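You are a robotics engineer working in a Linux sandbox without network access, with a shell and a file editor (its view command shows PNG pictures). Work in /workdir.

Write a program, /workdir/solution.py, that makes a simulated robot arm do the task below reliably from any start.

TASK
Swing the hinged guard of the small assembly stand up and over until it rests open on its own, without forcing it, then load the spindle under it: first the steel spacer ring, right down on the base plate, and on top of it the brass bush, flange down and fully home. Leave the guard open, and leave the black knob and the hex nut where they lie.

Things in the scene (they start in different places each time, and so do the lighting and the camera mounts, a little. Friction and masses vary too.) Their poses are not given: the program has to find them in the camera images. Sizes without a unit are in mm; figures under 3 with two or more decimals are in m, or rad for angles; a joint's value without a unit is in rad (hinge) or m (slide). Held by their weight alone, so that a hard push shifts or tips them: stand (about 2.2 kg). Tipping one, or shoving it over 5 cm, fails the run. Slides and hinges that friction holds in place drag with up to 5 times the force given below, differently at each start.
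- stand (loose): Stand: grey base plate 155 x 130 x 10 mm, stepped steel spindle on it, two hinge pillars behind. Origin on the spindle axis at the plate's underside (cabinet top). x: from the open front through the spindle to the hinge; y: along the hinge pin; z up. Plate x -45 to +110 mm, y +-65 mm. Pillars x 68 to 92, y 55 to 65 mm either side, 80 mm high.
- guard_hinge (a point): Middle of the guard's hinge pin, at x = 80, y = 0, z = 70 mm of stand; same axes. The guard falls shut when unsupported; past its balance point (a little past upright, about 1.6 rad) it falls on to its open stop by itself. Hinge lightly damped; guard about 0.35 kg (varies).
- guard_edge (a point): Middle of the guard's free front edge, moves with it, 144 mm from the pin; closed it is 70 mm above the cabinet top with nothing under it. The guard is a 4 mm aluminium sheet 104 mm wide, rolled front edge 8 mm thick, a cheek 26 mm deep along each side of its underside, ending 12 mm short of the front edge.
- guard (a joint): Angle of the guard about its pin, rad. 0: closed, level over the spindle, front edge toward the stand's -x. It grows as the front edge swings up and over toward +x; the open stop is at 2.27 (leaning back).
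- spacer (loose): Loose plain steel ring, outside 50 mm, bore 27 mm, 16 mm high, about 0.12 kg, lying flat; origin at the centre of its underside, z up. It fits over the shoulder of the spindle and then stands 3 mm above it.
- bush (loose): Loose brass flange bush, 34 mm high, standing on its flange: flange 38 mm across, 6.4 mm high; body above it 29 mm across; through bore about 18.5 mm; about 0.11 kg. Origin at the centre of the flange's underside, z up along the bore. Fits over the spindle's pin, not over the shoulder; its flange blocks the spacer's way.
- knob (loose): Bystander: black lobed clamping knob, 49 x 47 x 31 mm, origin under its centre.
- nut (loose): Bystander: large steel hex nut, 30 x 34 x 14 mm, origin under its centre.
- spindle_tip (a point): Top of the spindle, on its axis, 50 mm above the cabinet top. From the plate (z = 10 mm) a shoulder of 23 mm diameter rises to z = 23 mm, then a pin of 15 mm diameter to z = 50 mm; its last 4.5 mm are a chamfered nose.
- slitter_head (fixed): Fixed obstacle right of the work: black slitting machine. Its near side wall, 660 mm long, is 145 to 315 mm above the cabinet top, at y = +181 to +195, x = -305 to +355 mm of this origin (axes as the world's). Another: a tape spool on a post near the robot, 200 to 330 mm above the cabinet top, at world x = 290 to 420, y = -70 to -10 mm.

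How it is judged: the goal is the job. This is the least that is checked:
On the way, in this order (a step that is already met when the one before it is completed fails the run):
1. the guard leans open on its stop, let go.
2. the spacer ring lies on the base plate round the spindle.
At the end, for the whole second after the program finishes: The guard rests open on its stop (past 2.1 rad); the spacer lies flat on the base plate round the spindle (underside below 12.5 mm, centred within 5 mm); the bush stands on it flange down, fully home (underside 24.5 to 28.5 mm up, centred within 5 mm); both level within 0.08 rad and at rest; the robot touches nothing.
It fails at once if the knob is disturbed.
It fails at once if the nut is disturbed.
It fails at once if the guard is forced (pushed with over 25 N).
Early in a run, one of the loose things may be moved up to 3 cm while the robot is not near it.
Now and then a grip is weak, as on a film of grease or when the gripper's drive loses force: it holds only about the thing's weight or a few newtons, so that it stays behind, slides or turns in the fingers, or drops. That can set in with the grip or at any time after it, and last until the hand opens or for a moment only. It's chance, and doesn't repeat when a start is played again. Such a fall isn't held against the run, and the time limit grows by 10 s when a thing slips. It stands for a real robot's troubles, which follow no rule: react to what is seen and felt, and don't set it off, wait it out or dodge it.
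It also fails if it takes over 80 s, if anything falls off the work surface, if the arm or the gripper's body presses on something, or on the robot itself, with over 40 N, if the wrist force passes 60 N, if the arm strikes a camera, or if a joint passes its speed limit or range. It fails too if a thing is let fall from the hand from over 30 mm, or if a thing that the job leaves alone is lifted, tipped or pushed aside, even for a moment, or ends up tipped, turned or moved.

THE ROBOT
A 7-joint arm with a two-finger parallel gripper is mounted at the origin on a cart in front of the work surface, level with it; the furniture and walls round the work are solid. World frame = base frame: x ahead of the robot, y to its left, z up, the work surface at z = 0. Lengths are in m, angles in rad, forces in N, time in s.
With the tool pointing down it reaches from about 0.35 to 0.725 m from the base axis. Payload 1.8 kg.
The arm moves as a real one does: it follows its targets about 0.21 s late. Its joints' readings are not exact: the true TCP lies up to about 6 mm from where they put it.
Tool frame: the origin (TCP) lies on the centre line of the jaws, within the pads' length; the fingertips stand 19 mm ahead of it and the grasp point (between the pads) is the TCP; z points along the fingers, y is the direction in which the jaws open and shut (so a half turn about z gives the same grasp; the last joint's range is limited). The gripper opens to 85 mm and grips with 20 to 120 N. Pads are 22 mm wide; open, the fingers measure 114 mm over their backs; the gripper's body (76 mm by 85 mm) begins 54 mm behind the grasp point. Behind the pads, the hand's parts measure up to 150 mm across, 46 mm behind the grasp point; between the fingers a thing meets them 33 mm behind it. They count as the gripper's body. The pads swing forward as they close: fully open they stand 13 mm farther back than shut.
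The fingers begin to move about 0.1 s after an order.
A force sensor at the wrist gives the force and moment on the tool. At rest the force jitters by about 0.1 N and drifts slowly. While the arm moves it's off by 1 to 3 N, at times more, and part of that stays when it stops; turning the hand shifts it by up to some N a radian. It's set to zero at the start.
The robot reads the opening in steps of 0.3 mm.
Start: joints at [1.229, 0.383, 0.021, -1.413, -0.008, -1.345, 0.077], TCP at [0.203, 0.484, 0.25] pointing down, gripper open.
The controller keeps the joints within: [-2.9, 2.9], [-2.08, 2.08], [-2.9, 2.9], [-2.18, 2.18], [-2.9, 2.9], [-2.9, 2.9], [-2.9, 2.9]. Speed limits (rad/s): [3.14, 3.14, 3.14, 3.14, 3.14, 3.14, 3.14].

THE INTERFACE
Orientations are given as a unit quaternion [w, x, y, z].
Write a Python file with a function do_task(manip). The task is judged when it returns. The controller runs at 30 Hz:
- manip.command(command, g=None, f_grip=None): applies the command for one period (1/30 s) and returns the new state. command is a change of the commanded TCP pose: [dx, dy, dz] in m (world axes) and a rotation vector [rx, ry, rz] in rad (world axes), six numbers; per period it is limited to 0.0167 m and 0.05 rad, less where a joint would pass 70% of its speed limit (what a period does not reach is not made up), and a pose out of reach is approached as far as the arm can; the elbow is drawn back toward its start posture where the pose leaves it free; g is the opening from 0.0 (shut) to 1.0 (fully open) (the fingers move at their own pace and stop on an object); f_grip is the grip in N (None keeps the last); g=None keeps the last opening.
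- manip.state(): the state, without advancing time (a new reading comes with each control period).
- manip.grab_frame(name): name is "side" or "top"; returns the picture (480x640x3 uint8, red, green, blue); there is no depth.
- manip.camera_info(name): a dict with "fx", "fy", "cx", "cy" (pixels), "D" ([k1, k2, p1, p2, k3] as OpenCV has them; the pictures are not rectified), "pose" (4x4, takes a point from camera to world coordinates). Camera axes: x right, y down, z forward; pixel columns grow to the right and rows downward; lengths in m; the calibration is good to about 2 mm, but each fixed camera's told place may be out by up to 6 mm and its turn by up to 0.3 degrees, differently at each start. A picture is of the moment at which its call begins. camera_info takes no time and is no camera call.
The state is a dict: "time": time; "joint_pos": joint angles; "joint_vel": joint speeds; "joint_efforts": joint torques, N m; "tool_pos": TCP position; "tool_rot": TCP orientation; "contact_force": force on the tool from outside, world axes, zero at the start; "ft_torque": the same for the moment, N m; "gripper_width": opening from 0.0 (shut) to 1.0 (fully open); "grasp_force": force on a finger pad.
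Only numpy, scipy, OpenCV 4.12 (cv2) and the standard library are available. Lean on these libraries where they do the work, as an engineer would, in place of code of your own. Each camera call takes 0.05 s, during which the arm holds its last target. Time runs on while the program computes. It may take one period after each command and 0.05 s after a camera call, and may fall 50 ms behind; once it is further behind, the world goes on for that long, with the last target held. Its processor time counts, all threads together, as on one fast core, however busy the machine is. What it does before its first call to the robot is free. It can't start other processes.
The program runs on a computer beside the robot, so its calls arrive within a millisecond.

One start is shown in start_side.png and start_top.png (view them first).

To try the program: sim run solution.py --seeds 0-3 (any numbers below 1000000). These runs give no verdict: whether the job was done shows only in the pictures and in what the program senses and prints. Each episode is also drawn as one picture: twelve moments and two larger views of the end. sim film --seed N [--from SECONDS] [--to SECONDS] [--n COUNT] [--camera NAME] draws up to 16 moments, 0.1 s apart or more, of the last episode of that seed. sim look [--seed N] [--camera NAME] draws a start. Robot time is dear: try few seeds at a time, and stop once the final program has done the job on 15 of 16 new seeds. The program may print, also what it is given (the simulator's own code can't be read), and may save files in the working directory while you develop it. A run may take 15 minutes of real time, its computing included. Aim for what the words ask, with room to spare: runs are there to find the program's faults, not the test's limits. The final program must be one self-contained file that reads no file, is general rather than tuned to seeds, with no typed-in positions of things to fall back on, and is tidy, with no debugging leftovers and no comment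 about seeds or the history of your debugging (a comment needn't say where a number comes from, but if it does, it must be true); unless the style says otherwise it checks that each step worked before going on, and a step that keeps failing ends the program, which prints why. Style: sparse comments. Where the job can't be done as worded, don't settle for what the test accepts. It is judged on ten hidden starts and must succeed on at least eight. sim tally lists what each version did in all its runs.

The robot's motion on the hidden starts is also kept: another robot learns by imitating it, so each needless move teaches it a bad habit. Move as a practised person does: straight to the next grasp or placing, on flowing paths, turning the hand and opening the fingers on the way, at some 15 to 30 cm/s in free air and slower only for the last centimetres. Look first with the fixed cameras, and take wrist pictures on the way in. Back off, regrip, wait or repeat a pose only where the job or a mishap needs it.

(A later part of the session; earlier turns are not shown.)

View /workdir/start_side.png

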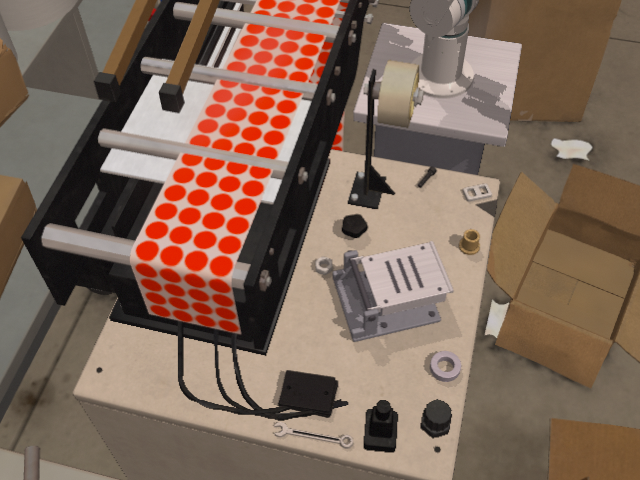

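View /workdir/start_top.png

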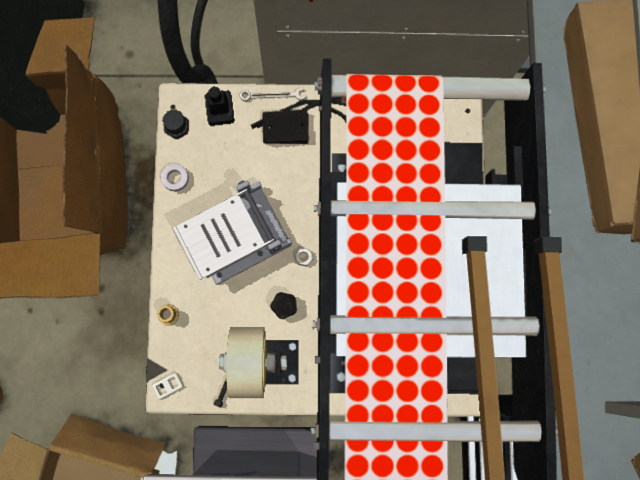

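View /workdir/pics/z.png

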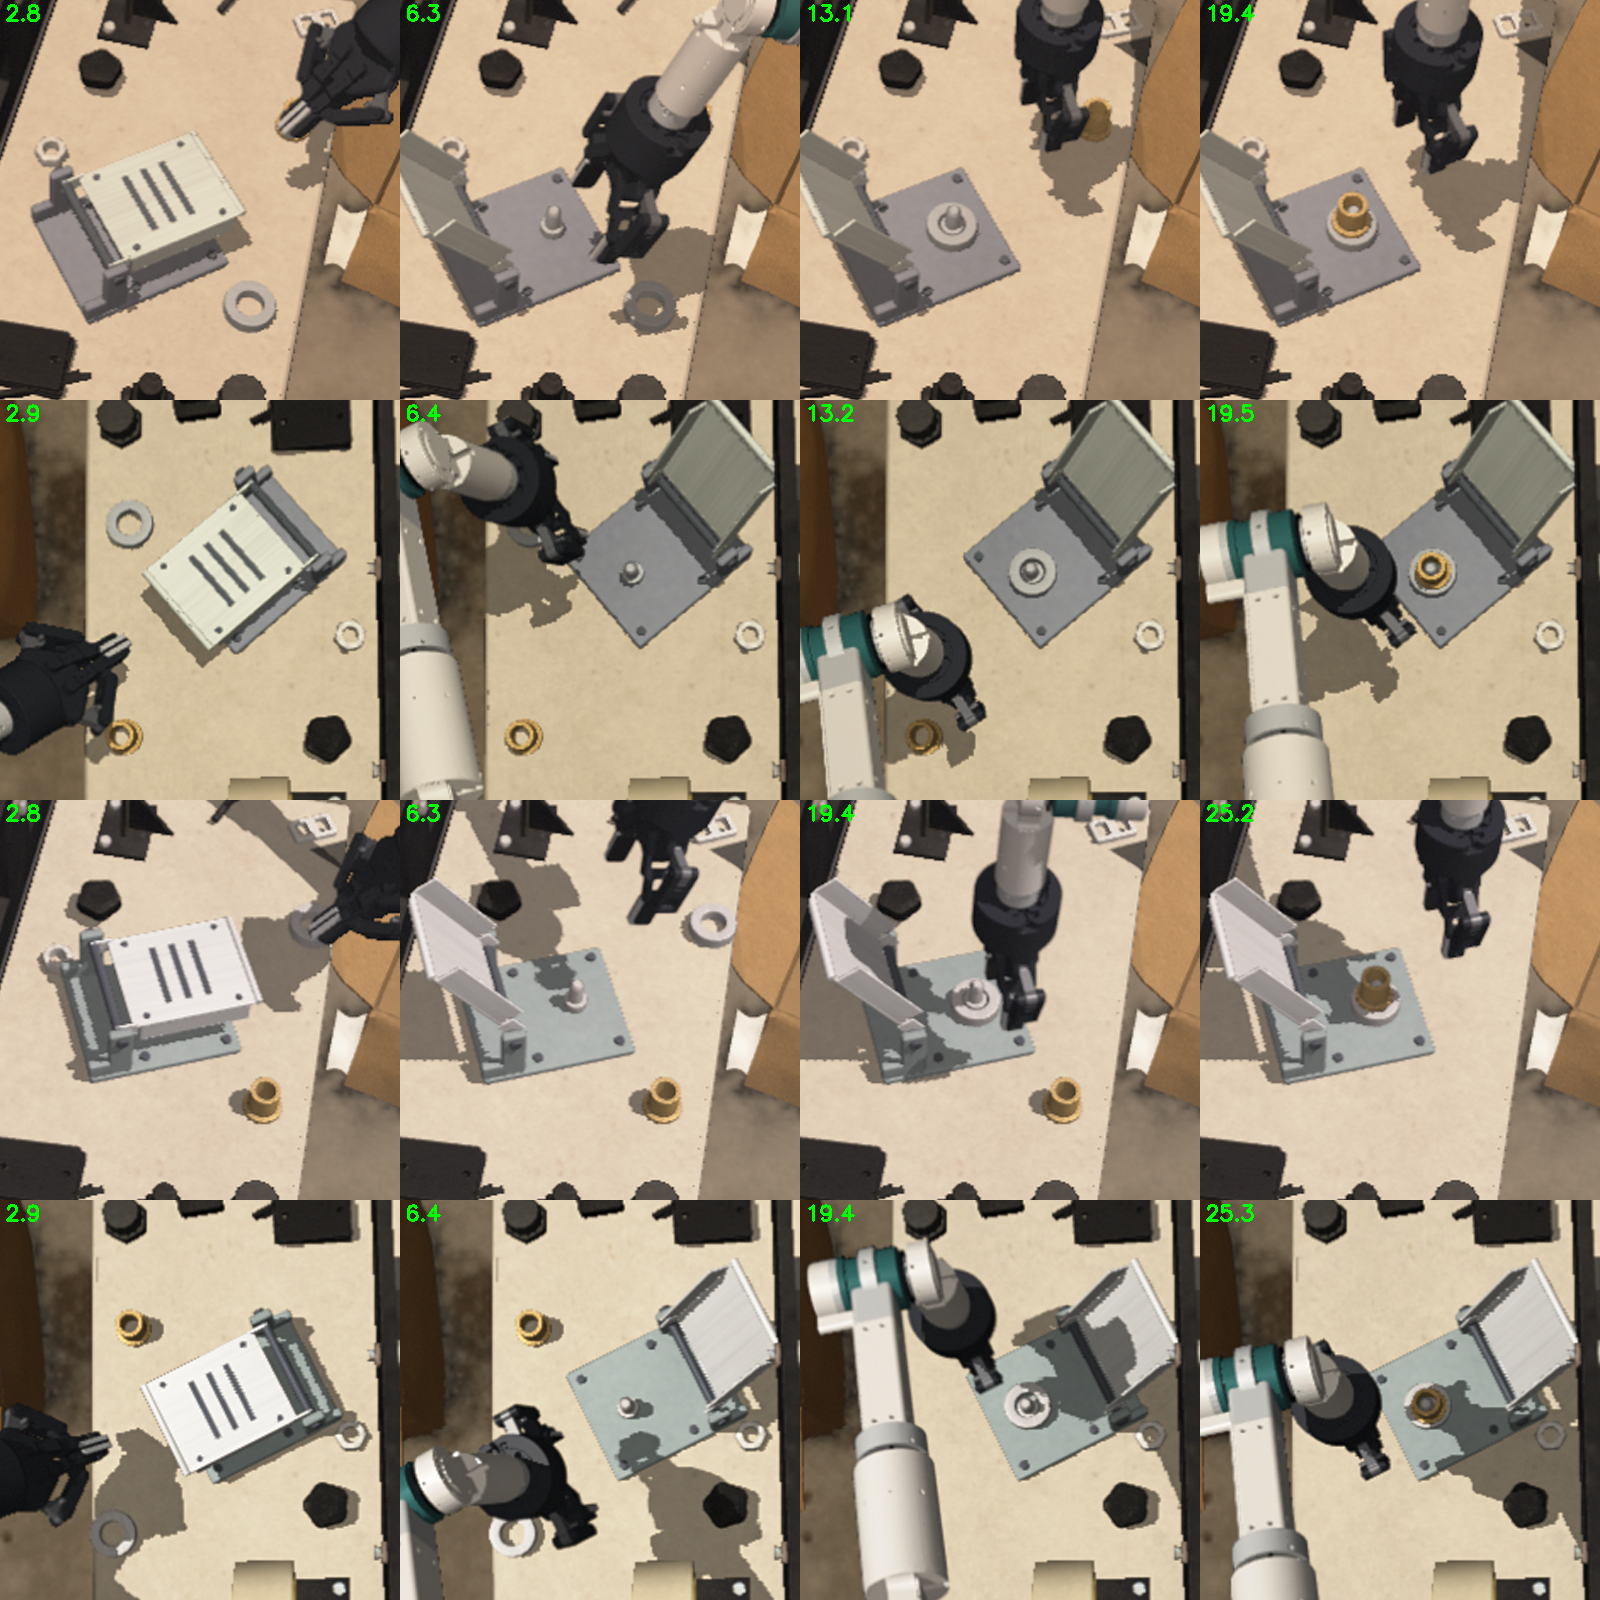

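```bash
cd /workdir; cat part_vision.py part_scene.py > lib.py; cat > t2.py <<'E'
from lib import *
import pickle
np.set_printoptions(precision=2,suppress=True,linewidth=200)
class Fake:
    def __init__(s,k):
        s.ci,s.fr,s.log=pickle.load(open(f'data/r{k}.pkl','rb')); s.i=0; s.manip=s
    def camera_info(s,n): return s.ci[n]
    def grab_frame(s,n): s.i+=1; return s.fr[s.i-1][2]
    def tick(s): pass
    pos=property(lambda s:s.fr[s.i][1]['tool_pos']); rot=property(lambda s:Rotation.from_quat(s.fr[s.i][1]['tool_rot'],scalar_first=True).as_matrix())
if __name__=='__main__':
  T=[]
  for k in('3880808','3743527'):
    a=Fake(k); sc=Scene(a); sc.look(); sc.register(); sc.track_shut_stand(); print(sc.stand.pos*1e3,sc.stand.yaw)
    print([l['joint_pos'] for l in a.log[::90]])
    for j in range(3):
        sc.look(); sc.track_open_stand(); print(sc.stand.pos*1e3,sc.stand.yaw)
        print(np.array([search(sc.views,rigid(guard_outline(an)),sc.stand.pos,[sc.stand.yaw],np.zeros((1,3))).score for an in np.arange(2.0,2.45,.03)]))
    for v in sc.views:
        z=6;u=v.camera.project(sc.on_stand(.11,0,.11)); o=cv2.warpAffine(v.picture,np.array([[z,0,450-z*u[0]],[0,z,450-z*u[1]]]),(900,900),flags=cv2.INTER_CUBIC)
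        for p in (v.camera.project(rigid(guard_outline(2.27))(v,sc.stand.pos,sc.stand.yaw)[:,0])-u)*z+450: cv2.circle(o,tuple(p.astype(int).tolist()),3,(255,0,0),-1)
        T.append(o)
  cv2.imwrite('pics/z.png',np.vstack([np.hstack(T[:2]),np.hstack(T[2:])])[...,::-1])
E
python3 t2.py
```

View /workdir/pics/z.png

```text
[616.75   5.63  -3.75] -0.8733426535897928
[array([ 1.23,  0.38,  0.03, -1.41, -0.  , -1.34,  0.07]), array([ 0.8 ,  0.7 , -0.32, -1.91, -1.  , -0.7 , -0.87]), array([ 0.17,  0.82,  0.12, -1.06, -0.19, -1.26, -1.56]), array([ 0.01,  0.73,  0.08, -1.33, -0.06, -1.08, -1.79]), array([ 0.02,  0.72,  0.06, -1.34, -0.05, -1.08, -1.81]), array([ 0.16,  0.58,  0.03, -1.62, -0.02, -0.95, -2.05]), array([ 0.03,  0.76,  0.06, -1.35, -0.05, -1.03, -2.15])]
[623.25   0.38  -3.75] -0.8868426535897928
[0.1  0.19 0.29 0.46 0.6  0.65 0.35 0.28 0.24 0.25 0.19 0.16 0.12 0.1  0.09 0.09]
[623.25   0.38  -3.75] -0.8868426535897928
[0.1  0.2  0.29 0.46 0.6  0.64 0.35 0.29 0.24 0.25 0.2  0.16 0.12 0.1  0.1  0.09]
[623.5    0.63  -3.75] -0.8903426535897927
[0.1  0.2  0.29 0.45 0.59 0.64 0.34 0.28 0.24 0.25 0.21 0.17 0.12 0.09 0.09 0.08]
[573.88  14.13  -5.25] -1.124842653589793
[array([ 1.23,  0.38,  0.03, -1.41, -0.  , -1.35,  0.07]), array([ 0.8 ,  0.76, -0.24, -1.75, -0.77, -0.95, -0.84]), array([ 0.33,  0.4 ,  0.  , -1.82, -0.11, -0.92, -1.62]), array([ 0.06,  0.64,  0.02, -1.5 , -0.02, -1.  , -1.92]), array([ 0.06,  0.7 ,  0.02, -1.53, -0.02, -0.91, -1.92]), array([ 0.06,  0.7 ,  0.02, -1.53, -0.02, -0.91, -1.92]), array([ 0.06,  0.7 ,  0.02, -1.53, -0.02, -0.92, -1.92]), array([ 0.14,  0.78,  0.07, -1.27, -0.06, -1.1 , -1.81]), array([ 0.06,  0.65,  0.03, -1.51, -0.02, -0.99, -1.92])]
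[577.13   7.88  -5.25] -1.124842653589793
[0.18 0.2  0.35 0.51 0.75 0.52 0.36 0.31 0.3  0.25 0.2  0.19 0.18 0.16 0.19 0.14]
[576.63   8.13  -5.25] -1.114842653589793
[0.14 0.15 0.26 0.44 0.65 0.49 0.31 0.27 0.27 0.24 0.22 0.23 0.23 0.21 0.22 0.17]
[577.13   7.88  -5.25] -1.124842653589793
[0.16 0.19 0.36 0.52 0.75 0.51 0.35 0.31 0.3  0.24 0.2  0.19 0.18 0.16 0.19 0.13]
```

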